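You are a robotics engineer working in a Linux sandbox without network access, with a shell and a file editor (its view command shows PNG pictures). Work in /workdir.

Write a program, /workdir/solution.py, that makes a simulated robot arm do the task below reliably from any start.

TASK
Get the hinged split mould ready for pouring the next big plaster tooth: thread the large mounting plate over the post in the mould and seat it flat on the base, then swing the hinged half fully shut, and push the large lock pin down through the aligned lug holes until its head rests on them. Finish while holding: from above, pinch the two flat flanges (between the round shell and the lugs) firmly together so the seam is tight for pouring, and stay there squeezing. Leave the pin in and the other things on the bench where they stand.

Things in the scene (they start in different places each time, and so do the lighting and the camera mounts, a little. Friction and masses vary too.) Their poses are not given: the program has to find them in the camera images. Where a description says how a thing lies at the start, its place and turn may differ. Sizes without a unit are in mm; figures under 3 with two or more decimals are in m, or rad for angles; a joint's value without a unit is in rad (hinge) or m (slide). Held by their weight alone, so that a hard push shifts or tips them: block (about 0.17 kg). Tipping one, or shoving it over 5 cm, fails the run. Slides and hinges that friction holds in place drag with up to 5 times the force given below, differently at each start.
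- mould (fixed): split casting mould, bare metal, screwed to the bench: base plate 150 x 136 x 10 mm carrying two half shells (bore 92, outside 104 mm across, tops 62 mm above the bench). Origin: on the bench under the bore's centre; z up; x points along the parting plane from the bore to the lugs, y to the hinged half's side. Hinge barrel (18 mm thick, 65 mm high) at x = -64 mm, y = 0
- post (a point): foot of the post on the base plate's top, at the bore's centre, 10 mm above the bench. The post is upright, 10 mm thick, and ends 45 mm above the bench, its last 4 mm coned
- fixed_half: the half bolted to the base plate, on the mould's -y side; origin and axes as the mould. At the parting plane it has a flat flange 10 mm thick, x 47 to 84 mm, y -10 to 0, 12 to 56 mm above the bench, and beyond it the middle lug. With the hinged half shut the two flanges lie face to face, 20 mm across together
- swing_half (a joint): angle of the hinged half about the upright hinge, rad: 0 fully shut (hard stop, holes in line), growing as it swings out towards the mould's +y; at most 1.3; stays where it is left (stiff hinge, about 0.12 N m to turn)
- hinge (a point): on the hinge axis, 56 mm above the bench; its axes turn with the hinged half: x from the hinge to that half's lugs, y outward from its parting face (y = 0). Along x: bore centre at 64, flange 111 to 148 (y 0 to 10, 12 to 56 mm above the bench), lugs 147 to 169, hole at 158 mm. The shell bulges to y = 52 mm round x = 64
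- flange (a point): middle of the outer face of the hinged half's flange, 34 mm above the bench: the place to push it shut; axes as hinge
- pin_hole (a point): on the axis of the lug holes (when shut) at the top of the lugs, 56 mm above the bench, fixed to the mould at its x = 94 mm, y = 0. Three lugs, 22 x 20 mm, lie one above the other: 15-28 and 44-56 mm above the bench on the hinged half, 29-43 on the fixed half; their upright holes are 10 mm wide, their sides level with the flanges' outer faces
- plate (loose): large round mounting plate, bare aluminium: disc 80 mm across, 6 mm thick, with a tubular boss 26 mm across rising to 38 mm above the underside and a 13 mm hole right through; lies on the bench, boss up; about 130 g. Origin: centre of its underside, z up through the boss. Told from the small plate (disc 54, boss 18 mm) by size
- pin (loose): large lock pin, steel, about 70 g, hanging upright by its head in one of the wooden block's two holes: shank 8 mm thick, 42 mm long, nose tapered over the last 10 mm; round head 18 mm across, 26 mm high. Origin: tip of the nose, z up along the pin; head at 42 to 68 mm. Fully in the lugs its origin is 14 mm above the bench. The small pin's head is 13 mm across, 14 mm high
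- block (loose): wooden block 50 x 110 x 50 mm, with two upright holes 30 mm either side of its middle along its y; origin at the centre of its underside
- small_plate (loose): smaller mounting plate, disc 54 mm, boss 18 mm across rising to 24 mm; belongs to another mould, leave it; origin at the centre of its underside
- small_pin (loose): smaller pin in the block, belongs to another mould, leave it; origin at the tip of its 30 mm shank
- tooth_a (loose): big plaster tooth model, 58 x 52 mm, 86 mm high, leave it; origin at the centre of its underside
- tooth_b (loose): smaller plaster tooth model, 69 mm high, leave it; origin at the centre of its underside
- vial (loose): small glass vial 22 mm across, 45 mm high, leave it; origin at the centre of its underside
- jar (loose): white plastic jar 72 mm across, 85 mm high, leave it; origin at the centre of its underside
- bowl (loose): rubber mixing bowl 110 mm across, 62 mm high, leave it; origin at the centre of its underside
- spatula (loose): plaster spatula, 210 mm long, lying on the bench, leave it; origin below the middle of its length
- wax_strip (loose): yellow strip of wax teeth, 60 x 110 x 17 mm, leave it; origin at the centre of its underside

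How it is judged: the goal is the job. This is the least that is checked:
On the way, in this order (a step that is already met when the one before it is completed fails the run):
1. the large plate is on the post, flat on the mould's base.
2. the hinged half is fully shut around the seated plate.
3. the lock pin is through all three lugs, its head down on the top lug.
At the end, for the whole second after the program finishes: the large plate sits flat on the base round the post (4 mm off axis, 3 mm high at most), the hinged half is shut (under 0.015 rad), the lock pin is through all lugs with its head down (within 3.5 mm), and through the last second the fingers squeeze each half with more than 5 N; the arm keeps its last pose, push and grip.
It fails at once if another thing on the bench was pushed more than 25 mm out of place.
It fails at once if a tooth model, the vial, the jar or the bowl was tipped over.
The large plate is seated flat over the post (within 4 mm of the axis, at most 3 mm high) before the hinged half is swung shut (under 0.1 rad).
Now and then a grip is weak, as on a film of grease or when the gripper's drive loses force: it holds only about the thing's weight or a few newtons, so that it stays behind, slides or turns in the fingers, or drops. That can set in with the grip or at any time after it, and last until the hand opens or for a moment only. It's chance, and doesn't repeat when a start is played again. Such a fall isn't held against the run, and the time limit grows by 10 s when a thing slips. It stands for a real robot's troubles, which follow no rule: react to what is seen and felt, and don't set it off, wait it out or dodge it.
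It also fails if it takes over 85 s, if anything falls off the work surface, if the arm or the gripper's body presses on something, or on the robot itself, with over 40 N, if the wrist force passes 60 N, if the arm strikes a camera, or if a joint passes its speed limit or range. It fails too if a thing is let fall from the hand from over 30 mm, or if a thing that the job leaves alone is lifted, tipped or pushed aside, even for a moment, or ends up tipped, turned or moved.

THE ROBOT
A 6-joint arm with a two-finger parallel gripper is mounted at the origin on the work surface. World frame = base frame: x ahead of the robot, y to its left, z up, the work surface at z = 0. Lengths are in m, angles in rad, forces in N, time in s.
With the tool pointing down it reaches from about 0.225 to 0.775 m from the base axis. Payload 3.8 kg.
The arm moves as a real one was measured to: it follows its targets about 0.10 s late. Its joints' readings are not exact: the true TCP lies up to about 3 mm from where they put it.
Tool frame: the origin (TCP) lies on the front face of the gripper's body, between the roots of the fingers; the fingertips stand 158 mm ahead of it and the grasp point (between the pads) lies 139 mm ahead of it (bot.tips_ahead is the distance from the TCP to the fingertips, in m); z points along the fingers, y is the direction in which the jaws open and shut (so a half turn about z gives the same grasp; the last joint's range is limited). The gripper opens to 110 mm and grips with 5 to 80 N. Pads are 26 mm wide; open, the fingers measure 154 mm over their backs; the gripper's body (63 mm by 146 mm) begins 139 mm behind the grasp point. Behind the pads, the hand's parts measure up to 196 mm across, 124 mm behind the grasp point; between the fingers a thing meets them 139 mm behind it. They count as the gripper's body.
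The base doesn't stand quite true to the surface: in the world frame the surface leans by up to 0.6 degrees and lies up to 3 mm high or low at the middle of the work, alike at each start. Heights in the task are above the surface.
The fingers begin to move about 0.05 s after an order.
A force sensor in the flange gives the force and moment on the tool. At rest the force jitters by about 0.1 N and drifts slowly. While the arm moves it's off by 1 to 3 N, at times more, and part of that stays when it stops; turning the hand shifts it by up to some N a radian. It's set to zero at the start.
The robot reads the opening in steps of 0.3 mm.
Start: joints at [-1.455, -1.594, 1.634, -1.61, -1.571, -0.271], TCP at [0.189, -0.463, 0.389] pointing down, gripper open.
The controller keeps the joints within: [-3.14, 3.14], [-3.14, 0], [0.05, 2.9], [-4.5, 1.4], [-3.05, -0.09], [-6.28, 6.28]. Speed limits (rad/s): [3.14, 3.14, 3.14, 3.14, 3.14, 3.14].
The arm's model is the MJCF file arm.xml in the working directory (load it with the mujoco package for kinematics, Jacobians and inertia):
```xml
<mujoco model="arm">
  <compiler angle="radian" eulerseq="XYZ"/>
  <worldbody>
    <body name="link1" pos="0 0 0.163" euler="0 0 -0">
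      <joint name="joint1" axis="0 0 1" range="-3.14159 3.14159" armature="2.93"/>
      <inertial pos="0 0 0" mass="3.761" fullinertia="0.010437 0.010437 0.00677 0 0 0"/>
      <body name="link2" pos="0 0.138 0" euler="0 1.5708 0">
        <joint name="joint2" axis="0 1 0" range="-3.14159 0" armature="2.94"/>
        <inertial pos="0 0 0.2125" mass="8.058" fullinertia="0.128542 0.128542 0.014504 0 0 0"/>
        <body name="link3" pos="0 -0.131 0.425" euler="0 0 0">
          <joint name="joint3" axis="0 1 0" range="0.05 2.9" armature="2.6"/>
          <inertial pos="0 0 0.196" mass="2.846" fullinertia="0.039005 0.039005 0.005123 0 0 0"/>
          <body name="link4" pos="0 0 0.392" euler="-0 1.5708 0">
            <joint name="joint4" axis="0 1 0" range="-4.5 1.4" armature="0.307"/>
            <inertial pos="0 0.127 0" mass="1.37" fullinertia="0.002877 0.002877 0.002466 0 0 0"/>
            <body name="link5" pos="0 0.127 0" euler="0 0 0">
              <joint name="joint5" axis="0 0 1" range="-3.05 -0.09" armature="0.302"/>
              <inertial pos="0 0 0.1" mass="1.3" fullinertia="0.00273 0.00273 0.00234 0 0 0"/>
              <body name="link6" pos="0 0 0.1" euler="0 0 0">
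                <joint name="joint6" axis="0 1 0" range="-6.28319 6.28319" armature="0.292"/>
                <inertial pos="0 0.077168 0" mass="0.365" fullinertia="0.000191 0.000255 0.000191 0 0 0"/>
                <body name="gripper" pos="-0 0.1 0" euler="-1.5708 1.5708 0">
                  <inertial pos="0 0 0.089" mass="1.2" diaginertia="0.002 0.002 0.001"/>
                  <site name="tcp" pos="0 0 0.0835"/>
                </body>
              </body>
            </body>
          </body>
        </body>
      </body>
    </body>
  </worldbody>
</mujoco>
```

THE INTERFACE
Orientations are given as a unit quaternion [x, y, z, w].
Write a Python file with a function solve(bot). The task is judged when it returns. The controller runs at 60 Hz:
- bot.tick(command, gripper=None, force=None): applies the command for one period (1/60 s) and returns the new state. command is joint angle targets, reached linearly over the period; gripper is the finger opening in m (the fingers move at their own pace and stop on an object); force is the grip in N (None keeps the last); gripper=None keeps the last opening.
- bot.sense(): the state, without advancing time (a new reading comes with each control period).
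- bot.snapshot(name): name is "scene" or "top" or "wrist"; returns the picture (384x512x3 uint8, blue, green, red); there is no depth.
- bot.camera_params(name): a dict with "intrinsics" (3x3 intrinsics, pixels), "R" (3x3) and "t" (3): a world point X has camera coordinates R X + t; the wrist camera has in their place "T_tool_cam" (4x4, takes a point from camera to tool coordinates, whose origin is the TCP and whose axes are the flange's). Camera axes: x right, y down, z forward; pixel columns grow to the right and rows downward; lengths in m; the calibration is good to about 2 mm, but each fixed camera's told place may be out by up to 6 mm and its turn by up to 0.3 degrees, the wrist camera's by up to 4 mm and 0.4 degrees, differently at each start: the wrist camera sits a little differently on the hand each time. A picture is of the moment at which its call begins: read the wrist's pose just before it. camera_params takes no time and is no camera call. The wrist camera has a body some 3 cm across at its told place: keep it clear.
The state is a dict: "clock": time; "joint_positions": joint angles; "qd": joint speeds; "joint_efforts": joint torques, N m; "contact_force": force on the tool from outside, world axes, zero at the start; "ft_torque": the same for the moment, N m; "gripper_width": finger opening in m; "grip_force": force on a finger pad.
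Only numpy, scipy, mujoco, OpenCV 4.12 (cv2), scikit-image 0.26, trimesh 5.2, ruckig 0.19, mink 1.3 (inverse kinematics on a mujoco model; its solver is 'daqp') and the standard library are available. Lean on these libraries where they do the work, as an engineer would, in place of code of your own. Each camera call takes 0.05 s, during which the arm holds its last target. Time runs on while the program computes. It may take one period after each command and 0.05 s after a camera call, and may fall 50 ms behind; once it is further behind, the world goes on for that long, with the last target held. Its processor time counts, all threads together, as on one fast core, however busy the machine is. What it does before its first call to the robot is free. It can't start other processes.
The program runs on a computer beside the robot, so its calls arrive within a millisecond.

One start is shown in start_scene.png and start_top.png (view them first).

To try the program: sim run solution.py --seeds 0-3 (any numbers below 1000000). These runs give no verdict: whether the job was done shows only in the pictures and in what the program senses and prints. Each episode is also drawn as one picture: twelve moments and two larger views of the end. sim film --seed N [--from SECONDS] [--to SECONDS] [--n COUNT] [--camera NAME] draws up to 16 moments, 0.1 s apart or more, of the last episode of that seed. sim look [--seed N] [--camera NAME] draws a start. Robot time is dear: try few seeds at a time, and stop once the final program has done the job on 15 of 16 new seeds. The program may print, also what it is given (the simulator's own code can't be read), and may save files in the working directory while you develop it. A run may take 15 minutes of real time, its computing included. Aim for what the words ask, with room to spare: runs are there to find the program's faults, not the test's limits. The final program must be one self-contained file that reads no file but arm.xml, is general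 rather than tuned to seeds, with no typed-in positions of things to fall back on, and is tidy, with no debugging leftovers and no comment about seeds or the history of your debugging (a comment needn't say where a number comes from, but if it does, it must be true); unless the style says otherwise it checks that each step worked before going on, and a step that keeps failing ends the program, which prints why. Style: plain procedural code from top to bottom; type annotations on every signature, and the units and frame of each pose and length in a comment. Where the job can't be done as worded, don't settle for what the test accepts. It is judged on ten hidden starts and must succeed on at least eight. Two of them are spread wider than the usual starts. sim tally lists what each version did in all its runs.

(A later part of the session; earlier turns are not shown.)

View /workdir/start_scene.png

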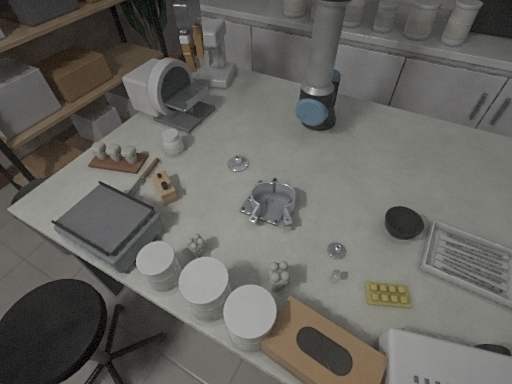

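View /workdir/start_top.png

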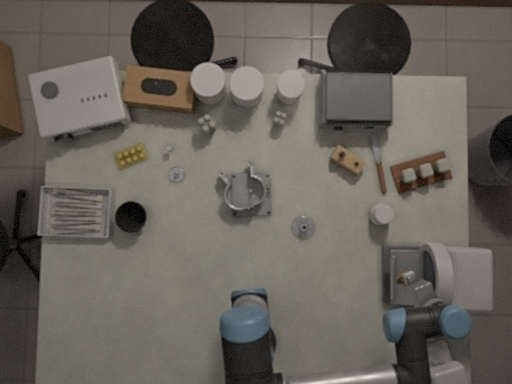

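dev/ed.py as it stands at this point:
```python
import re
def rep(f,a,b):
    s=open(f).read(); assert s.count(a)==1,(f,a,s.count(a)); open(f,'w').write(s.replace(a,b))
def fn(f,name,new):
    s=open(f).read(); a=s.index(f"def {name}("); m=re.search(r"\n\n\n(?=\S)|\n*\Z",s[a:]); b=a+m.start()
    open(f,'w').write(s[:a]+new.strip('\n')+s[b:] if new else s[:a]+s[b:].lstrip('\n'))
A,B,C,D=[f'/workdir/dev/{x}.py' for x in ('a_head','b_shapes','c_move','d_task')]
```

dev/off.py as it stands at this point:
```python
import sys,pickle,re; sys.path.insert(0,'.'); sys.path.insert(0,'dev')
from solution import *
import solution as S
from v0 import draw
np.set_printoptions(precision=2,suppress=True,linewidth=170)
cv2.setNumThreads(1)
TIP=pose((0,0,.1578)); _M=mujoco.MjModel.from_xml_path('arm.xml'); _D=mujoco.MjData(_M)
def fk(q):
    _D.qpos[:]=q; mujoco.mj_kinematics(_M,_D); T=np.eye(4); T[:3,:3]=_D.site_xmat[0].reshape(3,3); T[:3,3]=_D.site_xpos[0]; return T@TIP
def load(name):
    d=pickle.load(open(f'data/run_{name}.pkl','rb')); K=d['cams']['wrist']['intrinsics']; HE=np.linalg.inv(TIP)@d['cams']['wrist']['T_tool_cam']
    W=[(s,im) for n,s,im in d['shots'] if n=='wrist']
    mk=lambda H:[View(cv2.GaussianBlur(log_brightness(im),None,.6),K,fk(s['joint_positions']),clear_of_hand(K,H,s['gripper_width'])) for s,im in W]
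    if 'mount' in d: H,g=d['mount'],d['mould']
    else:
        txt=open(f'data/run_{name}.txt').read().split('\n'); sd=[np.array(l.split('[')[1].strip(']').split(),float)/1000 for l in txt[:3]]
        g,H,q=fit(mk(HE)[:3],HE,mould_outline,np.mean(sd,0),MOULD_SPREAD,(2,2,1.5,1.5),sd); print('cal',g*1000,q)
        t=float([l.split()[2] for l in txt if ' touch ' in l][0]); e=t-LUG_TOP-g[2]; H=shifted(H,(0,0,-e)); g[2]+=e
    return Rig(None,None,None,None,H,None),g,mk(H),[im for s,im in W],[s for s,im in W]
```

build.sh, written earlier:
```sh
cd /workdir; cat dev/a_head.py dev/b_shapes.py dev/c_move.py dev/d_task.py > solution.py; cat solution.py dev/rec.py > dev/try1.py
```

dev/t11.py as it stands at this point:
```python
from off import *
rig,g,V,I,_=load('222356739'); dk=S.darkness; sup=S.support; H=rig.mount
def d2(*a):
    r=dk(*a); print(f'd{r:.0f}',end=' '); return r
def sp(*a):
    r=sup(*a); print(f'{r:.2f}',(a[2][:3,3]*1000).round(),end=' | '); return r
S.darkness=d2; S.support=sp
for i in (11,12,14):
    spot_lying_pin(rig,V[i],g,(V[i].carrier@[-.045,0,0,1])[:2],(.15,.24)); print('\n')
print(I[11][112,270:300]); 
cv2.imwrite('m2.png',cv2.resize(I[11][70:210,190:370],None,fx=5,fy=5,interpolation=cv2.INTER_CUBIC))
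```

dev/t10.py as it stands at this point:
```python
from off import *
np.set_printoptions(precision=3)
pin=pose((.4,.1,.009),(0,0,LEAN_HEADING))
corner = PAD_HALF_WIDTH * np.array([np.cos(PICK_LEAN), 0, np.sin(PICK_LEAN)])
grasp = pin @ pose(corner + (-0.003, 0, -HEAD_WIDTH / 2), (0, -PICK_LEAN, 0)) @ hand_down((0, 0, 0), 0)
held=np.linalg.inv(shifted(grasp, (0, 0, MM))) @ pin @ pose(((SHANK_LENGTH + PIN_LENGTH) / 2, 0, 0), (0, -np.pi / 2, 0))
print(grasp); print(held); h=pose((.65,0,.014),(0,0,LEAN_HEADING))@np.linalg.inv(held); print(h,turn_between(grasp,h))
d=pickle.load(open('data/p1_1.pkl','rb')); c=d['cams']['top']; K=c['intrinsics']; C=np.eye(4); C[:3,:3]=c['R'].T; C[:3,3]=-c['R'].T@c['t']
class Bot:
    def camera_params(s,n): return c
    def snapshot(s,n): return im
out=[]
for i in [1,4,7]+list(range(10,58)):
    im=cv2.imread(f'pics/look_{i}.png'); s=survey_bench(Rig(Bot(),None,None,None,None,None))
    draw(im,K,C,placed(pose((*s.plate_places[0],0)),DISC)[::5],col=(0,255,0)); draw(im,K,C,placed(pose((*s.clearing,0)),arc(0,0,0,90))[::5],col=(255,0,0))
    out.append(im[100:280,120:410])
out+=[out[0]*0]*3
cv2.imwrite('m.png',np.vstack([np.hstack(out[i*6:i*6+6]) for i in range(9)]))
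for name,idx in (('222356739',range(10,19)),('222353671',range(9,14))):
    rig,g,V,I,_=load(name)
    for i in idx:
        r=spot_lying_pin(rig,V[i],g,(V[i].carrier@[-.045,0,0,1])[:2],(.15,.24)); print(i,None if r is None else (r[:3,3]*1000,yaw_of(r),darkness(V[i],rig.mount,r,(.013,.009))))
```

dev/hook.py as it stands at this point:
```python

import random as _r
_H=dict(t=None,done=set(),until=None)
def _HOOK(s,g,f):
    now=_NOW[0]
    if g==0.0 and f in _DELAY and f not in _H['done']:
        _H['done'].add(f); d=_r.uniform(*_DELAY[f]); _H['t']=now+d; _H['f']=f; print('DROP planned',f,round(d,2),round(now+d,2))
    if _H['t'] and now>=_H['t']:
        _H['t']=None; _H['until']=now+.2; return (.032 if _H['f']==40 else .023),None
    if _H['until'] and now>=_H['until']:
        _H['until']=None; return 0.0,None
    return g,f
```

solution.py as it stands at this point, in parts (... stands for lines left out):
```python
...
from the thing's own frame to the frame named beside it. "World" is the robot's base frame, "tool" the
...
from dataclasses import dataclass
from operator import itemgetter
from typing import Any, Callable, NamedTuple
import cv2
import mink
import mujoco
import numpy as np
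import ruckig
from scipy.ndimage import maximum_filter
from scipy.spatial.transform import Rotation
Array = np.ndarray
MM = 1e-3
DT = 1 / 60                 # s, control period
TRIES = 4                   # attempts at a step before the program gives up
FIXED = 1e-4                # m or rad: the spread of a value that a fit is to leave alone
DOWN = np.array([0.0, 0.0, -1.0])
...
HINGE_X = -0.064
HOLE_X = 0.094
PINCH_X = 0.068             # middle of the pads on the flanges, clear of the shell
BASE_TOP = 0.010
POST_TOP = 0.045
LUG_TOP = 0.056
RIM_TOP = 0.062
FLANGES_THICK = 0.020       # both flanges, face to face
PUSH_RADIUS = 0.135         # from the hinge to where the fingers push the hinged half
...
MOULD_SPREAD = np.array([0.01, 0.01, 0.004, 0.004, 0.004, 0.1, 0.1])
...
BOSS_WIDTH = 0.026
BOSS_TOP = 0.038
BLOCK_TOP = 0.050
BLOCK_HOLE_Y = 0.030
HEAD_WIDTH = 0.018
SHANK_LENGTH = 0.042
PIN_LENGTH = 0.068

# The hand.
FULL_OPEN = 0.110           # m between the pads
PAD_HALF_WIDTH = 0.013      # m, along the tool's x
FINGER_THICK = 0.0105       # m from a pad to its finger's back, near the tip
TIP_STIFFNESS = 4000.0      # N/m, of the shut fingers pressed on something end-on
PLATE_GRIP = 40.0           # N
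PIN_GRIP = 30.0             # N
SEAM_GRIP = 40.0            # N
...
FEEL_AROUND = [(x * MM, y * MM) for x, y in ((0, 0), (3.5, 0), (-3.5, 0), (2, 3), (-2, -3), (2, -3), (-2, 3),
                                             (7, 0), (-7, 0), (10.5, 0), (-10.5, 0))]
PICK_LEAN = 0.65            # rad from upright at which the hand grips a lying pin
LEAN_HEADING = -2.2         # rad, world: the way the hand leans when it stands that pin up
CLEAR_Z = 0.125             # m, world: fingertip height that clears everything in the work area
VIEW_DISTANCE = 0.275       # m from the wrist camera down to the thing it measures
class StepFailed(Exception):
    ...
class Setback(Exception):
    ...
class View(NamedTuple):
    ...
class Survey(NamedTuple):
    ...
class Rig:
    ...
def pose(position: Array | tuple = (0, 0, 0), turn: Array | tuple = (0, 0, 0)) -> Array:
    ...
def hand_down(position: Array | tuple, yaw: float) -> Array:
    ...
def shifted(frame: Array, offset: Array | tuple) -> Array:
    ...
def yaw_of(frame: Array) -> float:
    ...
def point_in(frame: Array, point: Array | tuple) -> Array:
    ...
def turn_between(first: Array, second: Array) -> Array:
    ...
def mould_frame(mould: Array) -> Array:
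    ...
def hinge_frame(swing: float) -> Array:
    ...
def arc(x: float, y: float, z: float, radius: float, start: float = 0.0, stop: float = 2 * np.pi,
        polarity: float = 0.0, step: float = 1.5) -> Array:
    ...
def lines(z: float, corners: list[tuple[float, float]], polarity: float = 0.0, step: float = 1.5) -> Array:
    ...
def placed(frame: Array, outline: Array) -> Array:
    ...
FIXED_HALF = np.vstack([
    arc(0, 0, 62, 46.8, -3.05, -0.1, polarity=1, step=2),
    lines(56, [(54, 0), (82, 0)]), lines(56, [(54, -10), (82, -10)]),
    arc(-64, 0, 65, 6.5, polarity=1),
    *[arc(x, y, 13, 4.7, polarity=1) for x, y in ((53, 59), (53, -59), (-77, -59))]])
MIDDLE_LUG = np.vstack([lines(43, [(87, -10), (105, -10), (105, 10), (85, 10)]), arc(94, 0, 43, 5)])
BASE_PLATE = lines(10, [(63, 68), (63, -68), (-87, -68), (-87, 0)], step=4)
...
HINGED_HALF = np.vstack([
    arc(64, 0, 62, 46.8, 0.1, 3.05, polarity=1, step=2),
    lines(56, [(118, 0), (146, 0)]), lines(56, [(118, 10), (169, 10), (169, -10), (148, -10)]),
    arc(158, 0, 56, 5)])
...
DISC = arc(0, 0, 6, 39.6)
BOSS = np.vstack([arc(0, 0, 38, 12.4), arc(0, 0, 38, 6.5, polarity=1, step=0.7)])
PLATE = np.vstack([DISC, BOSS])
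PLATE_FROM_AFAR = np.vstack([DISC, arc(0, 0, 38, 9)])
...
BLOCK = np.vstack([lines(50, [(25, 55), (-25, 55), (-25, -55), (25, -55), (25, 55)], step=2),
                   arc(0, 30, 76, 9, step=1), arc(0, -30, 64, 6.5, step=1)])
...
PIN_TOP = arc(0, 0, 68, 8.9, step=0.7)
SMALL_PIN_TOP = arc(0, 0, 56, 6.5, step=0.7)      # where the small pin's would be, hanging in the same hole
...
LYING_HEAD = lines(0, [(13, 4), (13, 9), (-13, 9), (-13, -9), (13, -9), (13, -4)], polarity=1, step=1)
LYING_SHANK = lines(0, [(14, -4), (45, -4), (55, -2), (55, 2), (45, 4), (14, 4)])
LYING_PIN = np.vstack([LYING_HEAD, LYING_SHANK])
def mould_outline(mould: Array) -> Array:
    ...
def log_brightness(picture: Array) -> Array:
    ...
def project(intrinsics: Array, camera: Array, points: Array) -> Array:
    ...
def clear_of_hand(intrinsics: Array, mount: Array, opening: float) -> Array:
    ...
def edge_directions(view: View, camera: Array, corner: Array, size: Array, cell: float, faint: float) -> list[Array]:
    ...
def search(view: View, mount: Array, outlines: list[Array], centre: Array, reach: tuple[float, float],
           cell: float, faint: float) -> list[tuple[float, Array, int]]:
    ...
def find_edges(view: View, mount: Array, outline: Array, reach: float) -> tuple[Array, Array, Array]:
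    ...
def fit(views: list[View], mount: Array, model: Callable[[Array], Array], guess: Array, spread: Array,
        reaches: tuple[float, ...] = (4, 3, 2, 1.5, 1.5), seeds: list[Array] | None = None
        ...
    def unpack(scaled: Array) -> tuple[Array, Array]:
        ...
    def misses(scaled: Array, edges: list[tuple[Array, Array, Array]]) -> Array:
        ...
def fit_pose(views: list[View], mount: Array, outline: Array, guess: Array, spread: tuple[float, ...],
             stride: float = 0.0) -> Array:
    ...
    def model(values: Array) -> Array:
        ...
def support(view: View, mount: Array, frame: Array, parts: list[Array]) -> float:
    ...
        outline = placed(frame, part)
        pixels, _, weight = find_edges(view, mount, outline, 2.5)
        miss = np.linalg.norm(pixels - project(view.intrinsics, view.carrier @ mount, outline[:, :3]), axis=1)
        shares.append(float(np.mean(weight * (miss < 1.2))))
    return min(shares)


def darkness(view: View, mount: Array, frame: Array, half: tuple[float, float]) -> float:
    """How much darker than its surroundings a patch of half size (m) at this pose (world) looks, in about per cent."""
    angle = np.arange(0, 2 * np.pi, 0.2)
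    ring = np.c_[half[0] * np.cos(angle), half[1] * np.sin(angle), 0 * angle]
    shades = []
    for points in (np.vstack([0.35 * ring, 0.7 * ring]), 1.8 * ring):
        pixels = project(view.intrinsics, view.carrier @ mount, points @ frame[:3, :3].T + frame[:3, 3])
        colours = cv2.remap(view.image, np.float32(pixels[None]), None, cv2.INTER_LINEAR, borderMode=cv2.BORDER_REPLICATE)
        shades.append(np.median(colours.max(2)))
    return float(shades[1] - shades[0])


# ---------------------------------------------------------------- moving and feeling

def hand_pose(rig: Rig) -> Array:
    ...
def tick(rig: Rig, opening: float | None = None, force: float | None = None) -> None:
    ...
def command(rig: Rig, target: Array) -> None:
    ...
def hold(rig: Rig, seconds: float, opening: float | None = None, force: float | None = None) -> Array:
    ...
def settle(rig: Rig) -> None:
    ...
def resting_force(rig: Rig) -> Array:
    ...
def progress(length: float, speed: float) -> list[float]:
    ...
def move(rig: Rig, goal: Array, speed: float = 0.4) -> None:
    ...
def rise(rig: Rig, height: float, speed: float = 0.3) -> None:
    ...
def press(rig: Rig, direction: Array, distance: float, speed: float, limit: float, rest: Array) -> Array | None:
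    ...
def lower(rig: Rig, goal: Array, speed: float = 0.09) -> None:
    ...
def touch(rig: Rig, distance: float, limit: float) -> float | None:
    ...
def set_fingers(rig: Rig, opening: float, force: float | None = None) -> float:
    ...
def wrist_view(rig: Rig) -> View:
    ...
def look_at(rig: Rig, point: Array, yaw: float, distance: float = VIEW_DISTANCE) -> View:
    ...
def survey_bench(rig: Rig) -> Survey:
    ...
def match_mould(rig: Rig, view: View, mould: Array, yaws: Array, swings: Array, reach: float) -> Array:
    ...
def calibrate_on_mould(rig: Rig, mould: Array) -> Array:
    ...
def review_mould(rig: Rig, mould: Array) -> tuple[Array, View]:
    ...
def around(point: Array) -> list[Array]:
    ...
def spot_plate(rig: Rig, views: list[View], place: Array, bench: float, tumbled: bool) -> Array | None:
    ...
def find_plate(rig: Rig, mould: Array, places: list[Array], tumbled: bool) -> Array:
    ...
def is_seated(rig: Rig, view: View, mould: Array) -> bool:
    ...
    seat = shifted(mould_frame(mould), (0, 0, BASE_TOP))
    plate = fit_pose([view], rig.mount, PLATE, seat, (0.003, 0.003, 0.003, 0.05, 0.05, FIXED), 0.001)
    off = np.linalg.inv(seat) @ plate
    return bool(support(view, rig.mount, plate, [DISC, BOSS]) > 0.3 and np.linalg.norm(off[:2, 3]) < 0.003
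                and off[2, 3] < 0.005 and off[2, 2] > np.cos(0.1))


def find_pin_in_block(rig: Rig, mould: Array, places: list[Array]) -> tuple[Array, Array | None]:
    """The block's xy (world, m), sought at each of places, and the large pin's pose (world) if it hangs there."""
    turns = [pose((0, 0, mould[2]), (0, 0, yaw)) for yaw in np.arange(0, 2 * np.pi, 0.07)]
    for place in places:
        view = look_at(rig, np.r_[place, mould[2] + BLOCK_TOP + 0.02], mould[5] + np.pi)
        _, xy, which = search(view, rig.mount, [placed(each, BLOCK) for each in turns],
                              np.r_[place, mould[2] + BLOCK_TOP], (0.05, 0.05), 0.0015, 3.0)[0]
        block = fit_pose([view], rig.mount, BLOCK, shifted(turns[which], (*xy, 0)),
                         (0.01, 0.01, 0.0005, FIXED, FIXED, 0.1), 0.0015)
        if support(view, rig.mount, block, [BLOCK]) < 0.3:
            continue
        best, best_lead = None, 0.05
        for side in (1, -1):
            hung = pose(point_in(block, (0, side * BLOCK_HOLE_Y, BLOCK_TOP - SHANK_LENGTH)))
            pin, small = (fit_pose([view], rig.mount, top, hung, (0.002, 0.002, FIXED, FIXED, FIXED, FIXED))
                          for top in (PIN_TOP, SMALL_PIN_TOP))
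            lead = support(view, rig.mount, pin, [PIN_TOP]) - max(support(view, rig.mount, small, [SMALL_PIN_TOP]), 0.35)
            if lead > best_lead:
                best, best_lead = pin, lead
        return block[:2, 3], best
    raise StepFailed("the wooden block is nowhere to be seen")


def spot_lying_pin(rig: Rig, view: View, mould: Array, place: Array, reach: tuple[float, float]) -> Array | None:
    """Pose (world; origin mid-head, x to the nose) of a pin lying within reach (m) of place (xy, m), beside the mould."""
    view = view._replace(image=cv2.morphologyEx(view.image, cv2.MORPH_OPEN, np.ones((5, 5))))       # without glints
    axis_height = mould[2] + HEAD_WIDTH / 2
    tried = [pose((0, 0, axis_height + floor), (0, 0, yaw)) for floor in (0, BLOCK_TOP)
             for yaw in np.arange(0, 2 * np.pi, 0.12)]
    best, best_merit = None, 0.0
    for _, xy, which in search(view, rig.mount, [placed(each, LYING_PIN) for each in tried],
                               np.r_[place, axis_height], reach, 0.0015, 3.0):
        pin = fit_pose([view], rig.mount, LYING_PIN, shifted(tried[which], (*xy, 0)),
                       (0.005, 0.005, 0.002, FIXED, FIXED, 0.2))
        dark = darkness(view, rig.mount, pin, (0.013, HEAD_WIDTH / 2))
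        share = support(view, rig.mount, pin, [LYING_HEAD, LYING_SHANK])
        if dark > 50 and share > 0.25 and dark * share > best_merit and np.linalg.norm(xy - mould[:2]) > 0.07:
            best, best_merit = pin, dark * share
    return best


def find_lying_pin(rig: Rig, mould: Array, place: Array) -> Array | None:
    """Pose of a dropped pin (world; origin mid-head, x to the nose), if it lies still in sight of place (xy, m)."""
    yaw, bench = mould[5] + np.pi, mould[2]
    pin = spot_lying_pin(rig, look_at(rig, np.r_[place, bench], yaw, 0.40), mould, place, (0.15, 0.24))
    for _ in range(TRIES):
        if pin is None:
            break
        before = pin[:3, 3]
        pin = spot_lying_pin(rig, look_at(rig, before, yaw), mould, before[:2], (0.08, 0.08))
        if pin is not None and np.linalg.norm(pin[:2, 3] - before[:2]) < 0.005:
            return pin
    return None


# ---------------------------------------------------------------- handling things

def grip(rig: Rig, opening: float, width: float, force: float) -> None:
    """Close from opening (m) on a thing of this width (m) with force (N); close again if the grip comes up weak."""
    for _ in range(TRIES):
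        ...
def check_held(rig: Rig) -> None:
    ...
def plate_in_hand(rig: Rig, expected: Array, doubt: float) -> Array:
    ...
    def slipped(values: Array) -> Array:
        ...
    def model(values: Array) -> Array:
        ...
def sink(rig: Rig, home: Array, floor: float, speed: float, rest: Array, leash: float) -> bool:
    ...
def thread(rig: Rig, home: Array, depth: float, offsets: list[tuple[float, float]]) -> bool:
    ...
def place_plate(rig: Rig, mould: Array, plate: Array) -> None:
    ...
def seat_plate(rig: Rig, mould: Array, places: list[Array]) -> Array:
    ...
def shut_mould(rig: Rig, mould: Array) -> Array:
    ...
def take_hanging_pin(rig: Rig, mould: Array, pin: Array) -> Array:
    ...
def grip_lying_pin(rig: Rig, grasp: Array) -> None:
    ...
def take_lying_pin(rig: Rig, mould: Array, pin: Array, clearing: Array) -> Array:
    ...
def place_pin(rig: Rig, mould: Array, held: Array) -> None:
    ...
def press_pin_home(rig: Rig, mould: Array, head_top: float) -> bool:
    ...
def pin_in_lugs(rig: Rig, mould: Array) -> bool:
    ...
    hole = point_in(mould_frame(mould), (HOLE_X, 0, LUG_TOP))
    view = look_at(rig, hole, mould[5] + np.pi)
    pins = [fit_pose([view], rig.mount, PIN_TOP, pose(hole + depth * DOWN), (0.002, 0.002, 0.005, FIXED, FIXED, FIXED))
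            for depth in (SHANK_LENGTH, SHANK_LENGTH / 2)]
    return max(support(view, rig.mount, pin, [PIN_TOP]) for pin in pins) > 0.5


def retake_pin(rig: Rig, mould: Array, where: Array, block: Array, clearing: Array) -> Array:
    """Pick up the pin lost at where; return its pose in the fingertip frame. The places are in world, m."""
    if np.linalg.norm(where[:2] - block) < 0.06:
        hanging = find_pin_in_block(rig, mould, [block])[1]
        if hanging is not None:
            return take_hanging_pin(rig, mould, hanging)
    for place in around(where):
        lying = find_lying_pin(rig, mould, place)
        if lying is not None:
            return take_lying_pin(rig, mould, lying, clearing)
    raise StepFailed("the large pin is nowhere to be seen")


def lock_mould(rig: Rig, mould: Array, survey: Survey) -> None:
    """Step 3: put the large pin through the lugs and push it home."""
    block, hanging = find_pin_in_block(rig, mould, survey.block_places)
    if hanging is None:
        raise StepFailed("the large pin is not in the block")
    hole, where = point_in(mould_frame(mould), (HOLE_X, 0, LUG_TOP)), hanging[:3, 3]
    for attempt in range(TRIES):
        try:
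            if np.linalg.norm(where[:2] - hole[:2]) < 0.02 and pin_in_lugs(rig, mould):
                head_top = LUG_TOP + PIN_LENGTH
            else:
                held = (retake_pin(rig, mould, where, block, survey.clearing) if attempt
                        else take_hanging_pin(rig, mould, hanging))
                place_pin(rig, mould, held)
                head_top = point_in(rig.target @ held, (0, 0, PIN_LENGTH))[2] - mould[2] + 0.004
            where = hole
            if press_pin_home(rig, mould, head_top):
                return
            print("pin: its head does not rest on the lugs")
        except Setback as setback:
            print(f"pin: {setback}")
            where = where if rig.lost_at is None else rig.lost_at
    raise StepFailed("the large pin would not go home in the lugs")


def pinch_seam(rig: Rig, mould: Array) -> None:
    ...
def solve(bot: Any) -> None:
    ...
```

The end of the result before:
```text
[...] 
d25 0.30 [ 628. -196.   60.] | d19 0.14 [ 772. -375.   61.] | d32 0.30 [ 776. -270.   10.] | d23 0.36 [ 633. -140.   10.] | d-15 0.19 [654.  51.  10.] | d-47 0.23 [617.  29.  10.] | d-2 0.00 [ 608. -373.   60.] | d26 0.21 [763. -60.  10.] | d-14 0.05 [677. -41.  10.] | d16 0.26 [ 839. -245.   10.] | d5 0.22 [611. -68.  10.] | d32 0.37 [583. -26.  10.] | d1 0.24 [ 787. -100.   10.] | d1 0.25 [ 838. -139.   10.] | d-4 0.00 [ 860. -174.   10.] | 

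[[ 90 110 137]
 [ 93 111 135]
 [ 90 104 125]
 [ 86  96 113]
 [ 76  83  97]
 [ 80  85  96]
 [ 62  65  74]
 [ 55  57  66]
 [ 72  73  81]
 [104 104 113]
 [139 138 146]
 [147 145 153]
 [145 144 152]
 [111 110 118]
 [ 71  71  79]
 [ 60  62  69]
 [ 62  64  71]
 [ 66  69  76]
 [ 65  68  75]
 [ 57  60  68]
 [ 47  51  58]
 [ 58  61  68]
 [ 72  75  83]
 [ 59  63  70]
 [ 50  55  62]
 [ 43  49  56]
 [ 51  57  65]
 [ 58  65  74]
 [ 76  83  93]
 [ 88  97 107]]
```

```bash
cd /workdir; cat > dev/e6.py <<'E'
from ed import *
fn(B,'darkness','''
def darkness(view: View, mount: Array, frame: Array, half: tuple[float, float]) -> float:
    """How much darker a patch of half size (m) at this pose (world) is than both its sides, in about per cent."""
    angle = np.linspace(0, 2 * np.pi, 32, endpoint=False)
    ring = np.c_[half[0] * np.cos(angle), half[1] * np.sin(angle), 0 * angle]
    points = np.vstack([0.35 * ring, 0.7 * ring, 1.8 * ring]) @ frame[:3, :3].T + frame[:3, 3]
    pixels = np.float32(project(view.intrinsics, view.carrier @ mount, points)[None])
    shades = cv2.remap(view.image, pixels, None, cv2.INTER_LINEAR, borderMode=cv2.BORDER_REPLICATE)[0].max(1)
    return float(np.percentile(np.minimum(shades[64:80], shades[80:]), 70) - np.median(shades[:64]))
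''')
fn(D,'find_pin_in_block','''
def find_block(rig: Rig, mould: Array, places: list[Array]) -> tuple[Array, View]:
    """Pose of the block (world), sought at each of places (xy, m), and the view that shows it."""
    turns = [pose((0, 0, mould[2]), (0, 0, yaw)) for yaw in np.arange(0, 2 * np.pi, 0.07)]
    for place in places:
        view = look_at(rig, np.r_[place, mould[2] + BLOCK_TOP + 0.02], mould[5] + np.pi)
        _, xy, which = search(view, rig.mount, [placed(each, BLOCK) for each in turns],
                              np.r_[place, mould[2] + BLOCK_TOP], (0.05, 0.05), 0.0015, 3.0)[0]
        block = fit_pose([view], rig.mount, BLOCK, shifted(turns[which], (*xy, 0)),
                         (0.01, 0.01, 0.0005, FIXED, FIXED, 0.1), 0.0015)
        if support(view, rig.mount, block, [BLOCK]) > 0.3:
            return block, view
    raise StepFailed("the wooden block is nowhere to be seen")


def spot_hanging_pin(rig: Rig, view: View, block: Array) -> Array | None:
    """Pose of the large pin (world), if it hangs in either hole of the block (pose in world)."""
    best, best_lead = None, 0.05
    for side in (1, -1):
        hung = pose(point_in(block, (0, side * BLOCK_HOLE_Y, BLOCK_TOP - SHANK_LENGTH)))
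        pin, small = (fit_pose([view], rig.mount, top, hung, (0.002, 0.002, FIXED, FIXED, FIXED, FIXED))
                      for top in (PIN_TOP, SMALL_PIN_TOP))
        lead = support(view, rig.mount, pin, [PIN_TOP]) - max(support(view, rig.mount, small, [SMALL_PIN_TOP]), 0.4)
        if lead > best_lead:
            best, best_lead = pin, lead
    return best
''')
fn(D,'spot_lying_pin','''
def spot_lying_pin(rig: Rig, view: View, mould: Array, place: Array, reach: tuple[float, float]) -> Array | None:
    """Pose (world; origin mid-head, x to the nose) of a pin lying outside the mould, within reach (m) of place.

    place (world, m) is a point of the surface that it would lie on.
    """
    view = view._replace(image=cv2.morphologyEx(view.image, cv2.MORPH_OPEN, np.ones((5, 5))))       # without glints
    centre = place - HEAD_WIDTH / 2 * DOWN
    tried = [pose((0, 0, centre[2]), (0, 0, yaw)) for yaw in np.arange(0, 2 * np.pi, 0.1)]
    best, best_merit = None, 0.0
    for _, xy, which in search(view, rig.mount, [placed(each, LYING_PIN) for each in tried], centre, reach, 0.0015, 3.0):
        pin = fit_pose([view], rig.mount, LYING_PIN, shifted(tried[which], (*xy, 0)),
                       (0.005, 0.005, 0.001, FIXED, FIXED, 0.2))
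        dark = darkness(view, rig.mount, pin, (0.013, HEAD_WIDTH / 2))
        share = support(view, rig.mount, pin, [LYING_HEAD, LYING_SHANK])
        if dark > 30 and share > 0.3 and dark * share > best_merit and np.linalg.norm(xy - mould[:2]) > 0.07:
            best, best_merit = pin, dark * share
    return best
''')
fn(D,'find_lying_pin','''
def find_lying_pin(rig: Rig, mould: Array, place: Array) -> Array | None:
    """Pose of a pin (world; origin mid-head, x to the nose) lying still on the bench in sight of place (xy, m)."""
    yaw, floor = mould[5] + np.pi, np.r_[place, mould[2]]
    pin = spot_lying_pin(rig, look_at(rig, floor, yaw, 0.40), mould, floor, (0.15, 0.24))
    for _ in range(TRIES):
        if pin is None:
            break
        floor = np.r_[pin[:2, 3], mould[2]]
        pin = spot_lying_pin(rig, look_at(rig, floor, yaw), mould, floor, (0.08, 0.08))
        if pin is not None and np.linalg.norm(pin[:2, 3] - floor[:2]) < 0.006:
            return pin
    return None
''')
fn(D,'retake_pin','''
def retake_pin(rig: Rig, mould: Array, where: Array, block: Array, clearing: Array) -> Array:
    """Pick up the pin that was lost at where (world, m); return its pose in the fingertip frame.

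    block is the block's pose and clearing an empty place (xy, m), both in world.
    """
    if np.linalg.norm(where[:2] - block[:2, 3]) < 0.08:
        block, view = find_block(rig, mould, [block[:2, 3]])
        hanging = spot_hanging_pin(rig, view, block)
        if hanging is not None:
            return take_hanging_pin(rig, mould, hanging)
        lying = spot_lying_pin(rig, view, mould, point_in(block, (0, 0, BLOCK_TOP)), (0.06, 0.06))
        if lying is not None and np.all(np.abs(point_in(np.linalg.inv(block), lying[:3, 3])[:2]) < (0.03, 0.06)):
            return take_lying_pin(rig, mould, lying, clearing)
    for place in around(where):
        lying = find_lying_pin(rig, mould, place)
        if lying is not None:
            return take_lying_pin(rig, mould, lying, clearing)
    raise StepFailed("the large pin is nowhere to be seen")
''')
rep(D,"    block, hanging = find_pin_in_block(rig, mould, survey.block_places)\n","    block, view = find_block(rig, mould, survey.block_places)\n    hanging = spot_hanging_pin(rig, view, block)\n")
E
(cd dev; python e6.py); sh dev/build.sh
cat > dev/t11.py <<'E'
from off import *
dk=S.darkness; sup=S.support
for name,idx in (('222356739',range(10,19)),('222353671',range(9,14)),('221751265',range(6,13)),('222391278',range(9,13))):
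    rig,g,V,I,_=load(name); H=rig.mount
    for i in idx:
        L=[]
        def d2(*a): r=dk(*a); L.append([round(r)]); return r
        def sp(*a): r=sup(*a); L[-1]+=[round(r,2),(a[2][:3,3]*1000).round()]; return r
        S.darkness=d2; S.support=sp
        r=spot_lying_pin(rig,V[i],g,np.r_[(V[i].carrier@[-.045,0,0,1])[:2],g[2]],(.15,.24)); print(name,i,r is not None,sorted(L,key=lambda x:-x[0]*x[1])[:2])
        if name=='222356739' and i==11: L.clear(); spot_lying_pin(rig,V[i],g,np.array([.618,-.188,.051]),(.06,.06)); print('  block',L)
E
python dev/t11.py; python dev/t10.py >/dev/null 2>&1; cat > dev/t12.py <<'E'
from off import *
d=pickle.load(open('data/p1_1.pkl','rb')); c=d['cams']['top']
class Bot:
    def camera_params(s,n): return c
    def snapshot(s,n): return im
print([tuple((survey_bench(Rig(Bot(),None,None,None,None,None)).plate_places[0]*100).round().astype(int).tolist()) for i in [1,4,7]+list(range(10,58)) if (im:=cv2.imread(f'pics/look_{i}.png')) is not None])
E
python dev/t12.py
```

```text
222356739 10 True [[36, 0.45, array([ 539., -108.,   10.])], [42, 0.19, array([ 763., -289.,   10.])]]
222356739 11 True [[41, 0.55, array([ 645., -192.,   10.])], [37, 0.52, array([ 538., -108.,   10.])]]
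  block [[48, 0.58, array([ 642., -189.,   60.])], [-6, 0.08, array([ 630., -143.,   60.])]]
222356739 12 True [[36, 0.68, array([ 640., -195.,   10.])], [47, 0.51, array([ 797., -271.,   10.])]]
222356739 13 False [[10, 0.28, array([ 598., -190.,   10.])], [4, 0.33, array([481.,  -7.,  10.])]]
222356739 14 False [[34, 0.37, array([583., -26.,  10.])], [34, 0.29, array([ 777., -271.,   10.])]]
222356739 15 False [[27, 0.4, array([ 610., -388.,   10.])], [22, 0.43, array([ 526., -385.,   10.])]]
222356739 16 False [[32, 0.23, array([508., -71.,  10.])], [10, 0.4, array([644., -22.,  10.])]]
222356739 17 False [[3, 0.4, array([ 535., -509.,   10.])], [5, 0.22, array([ 337., -455.,   10.])]]
222356739 18 False [[4, 0.28, array([482.,   6.,  10.])], [1, 0.03, array([469., 137.,  10.])]]
222353671 9 False [[23, 0.42, array([455.,  38.,  10.])], [30, 0.24, array([ 542., -204.,   10.])]]
222353671 10 False [[90, 0.09, array([ 556., -302.,   10.])], [26, 0.27, array([ 528., -426.,   10.])]]
222353671 11 True [[76, 0.72, array([639., -43.,  10.])], [60, 0.32, array([ 759., -308.,   10.])]]
222353671 12 True [[70, 0.72, array([638., -43.,  10.])], [41, 0.26, array([502.,  11.,  10.])]]
222353671 13 True [[79, 0.74, array([639., -43.,  10.])], [60, 0.32, array([ 759., -308.,   10.])]]
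cal [ 615.05   30.53   -0.9     1.22    0.33 -167.17  860.22] 0.7001886963844299
221751265 6 False [[48, 0.24, array([533.,  38.,  10.])], [30, 0.36, array([574.,  36.,  10.])]]
221751265 7 False [[36, 0.24, array([555.,  27.,  10.])], [5, 0.23, array([ 488., -361.,   10.])]]
221751265 8 False [[33, 0.25, array([851., 119.,  10.])], [20, 0.31, array([673., 247.,  10.])]]
221751265 9 True [[65, 0.54, array([785.,  -8.,  10.])], [26, 0.44, array([745.,   8.,  10.])]]
221751265 10 True [[64, 0.56, array([785.,  -8.,  10.])], [31, 0.36, array([570.,  34.,  10.])]]
221751265 11 True [[74, 0.44, array([786.,  -7.,  10.])], [29, 0.41, array([745.,   8.,  10.])]]
221751265 12 True [[76, 0.48, array([786.,  -7.,  10.])], [52, 0.21, array([837., 134.,  10.])]]
222391278 9 False [[21, 0.1, array([724., -82.,  10.])], [6, 0.24, array([ 558., -184.,   10.])]]
222391278 10 True [[53, 0.37, array([ 792., -225.,   10.])], [62, 0.14, array([ 667., -232.,   10.])]]
222391278 11 True [[52, 0.3, array([ 789., -226.,   10.])], [65, 0.15, array([ 665., -232.,   10.])]]
222391278 12 True [[53, 0.33, array([ 789., -226.,   10.])], [65, 0.15, array([ 665., -232.,   10.])]]
[(49, -28), (50, -32), (65, 20), (64, 29), (60, 35), (43, -22), (35, -29), (55, 22), (38, -19), (64, 29), (57, 18), (44, -34), (49, 42), (51, -18), (46, 26), (54, -37), (44, -19), (43, -20), (45, -21), (53, -12), (46, 25), (45, -21), (44, -17), (51, 39), (60, 23), (40, -15), (40, -26), (62, 24), (51, 20), (52, 33), (38, -17), (52, 27), (46, 28), (45, -27), (55, -22), (48, -22), (55, 41), (41, -25), (39, -18), (51, -33), (55, -18), (44, -28), (40, -19), (63, 29), (49, 39), (51, 28), (54, -13), (65, 19), (44, 27), (44, -24), (50, 40)]
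```

```bash
cd /workdir; cat > dev/e7.py <<'E'
from ed import *
rep(D,"    best, best_merit = None, 0.0\n","    best, best_merit = None, 19.0\n")
rep(D,'''        pin = fit_pose([view], rig.mount, LYING_PIN, shifted''','''        if np.linalg.norm(xy - mould[:2]) < 0.07 or np.linalg.norm(xy) > ARM_REACH:
            continue
        pin = fit_pose([view], rig.mount, LYING_PIN, shifted''')
rep(D,"if dark > 30 and share > 0.3 and dark * share > best_merit and np.linalg.norm(xy - mould[:2]) > 0.07:","if share > 0.35 and dark * share > best_merit:")
rep(A,"FULL_OPEN =","ARM_REACH = 0.785           # m from the base's axis, pointing down near the bench\nFULL_OPEN =")
E
(cd dev; python e7.py); sh dev/build.sh
cat > dev/mk.sh <<'E'
cd /workdir; (cat dev/try1.py dev/hook.py; echo "_DELAY=$1") > dev/try2.py
E
sed -i "s/if _H\['t'\] and now>=_H\['t'\]:/if _H['t'] and s.last['grip_force']<1 and now>_H['t0']+.5: _H['t']=None\n    if _H['t'] and now>=_H['t']:/; s/_H\['f'\]=f;/_H['f']=f; _H['t0']=now;/" dev/hook.py
sh dev/mk.sh "{40.0:(1.7,2.6),30.0:(1.45,2.2)}"; time sim run dev/try2.py --seeds 12-15
```

```text
seed 12: ran (92.58 s, 3.02 s of it while the program computed)
  peaks (forces smoothed over 0.04 s; joint_speed as a share of its limit): {'wrist_N': 24.35, 'joint_speed': 0.67}
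  printed:
    DROP planned 40.0 2.36 17.19
    plate: slid 18 mm and turned -16 degrees in the fingers
    plate: it slipped out of the fingers
    plate: it slipped out of the fingers
    plate seated at 43.8 s
    mould shut (0.001 rad) at 50.7 s
    DROP planned 30.0 1.63 56.93
    pin: it slipped out of the fingers
    pin home at 87.9 s
    seam: 40 N across 17.8 mm, 0.7 N uneven
    holding the seam at 91.1 s
    data/run_222904688
seed 13: ran (79.43 s, 1.98 s of it while the program computed)
  peaks (forces smoothed over 0.04 s; joint_speed as a share of its limit): {'wrist_N': 24.83, 'joint_speed': 0.67}
  printed:
    DROP planned 40.0 2.51 17.28
    plate: slid 23 mm and turned -9 degrees in the fingers
    plate: it slipped out of the fingers
    plate seated at 20.7 s
    mould shut (-0.001 rad) at 27.2 s
    DROP planned 30.0 2.11 33.68
    pin: it slipped out of the fingers
    pin: it slipped out of the fingers
    pin home at 74.9 s
    seam: 40 N across 17.8 mm, 0.1 N uneven
    holding the seam at 78.0 s
    data/run_222886631
seed 14: ran (70.12 s, 1.82 s of it while the program computed)
  peaks (forces smoothed over 0.04 s; joint_speed as a share of its limit): {'wrist_N': 23.73, 'joint_speed': 0.64}
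  printed:
    DROP planned 40.0 2.32 16.25
    plate: it slipped out of the fingers
    plate seated at 18.9 s
    mould shut (-0.001 rad) at 26.1 s
    DROP planned 30.0 1.69 32.0
    pin: it slipped out of the fingers
    pin home at 65.5 s
    seam: 40 N across 17.8 mm, 0.6 N uneven
    holding the seam at 68.7 s
    data/run_222834145
seed 15: stopped at 27.22 s: the force at the wrist passed 60 N (27.22 s, 1.82 s of it while the program computed)
  peaks (forces smoothed over 0.04 s; joint_speed as a share of its limit): {'wrist_N': 62.19, 'joint_speed': 0.61}
  printed:
    DROP planned 40.0 2.18 16.62
    plate: it slipped out of the fingers
seed 12 drawn, picture: /workdir/pics/film_18_12.png
seed 13 drawn, picture: /workdir/pics/film_18_13.png
seed 14 drawn, picture: /workdir/pics/film_18_14.png
seed 15 drawn, picture: /workdir/pics/film_18_15.png
4 run

real	3m56.564s
user	0m0.040s
sys	0m0.017s
```

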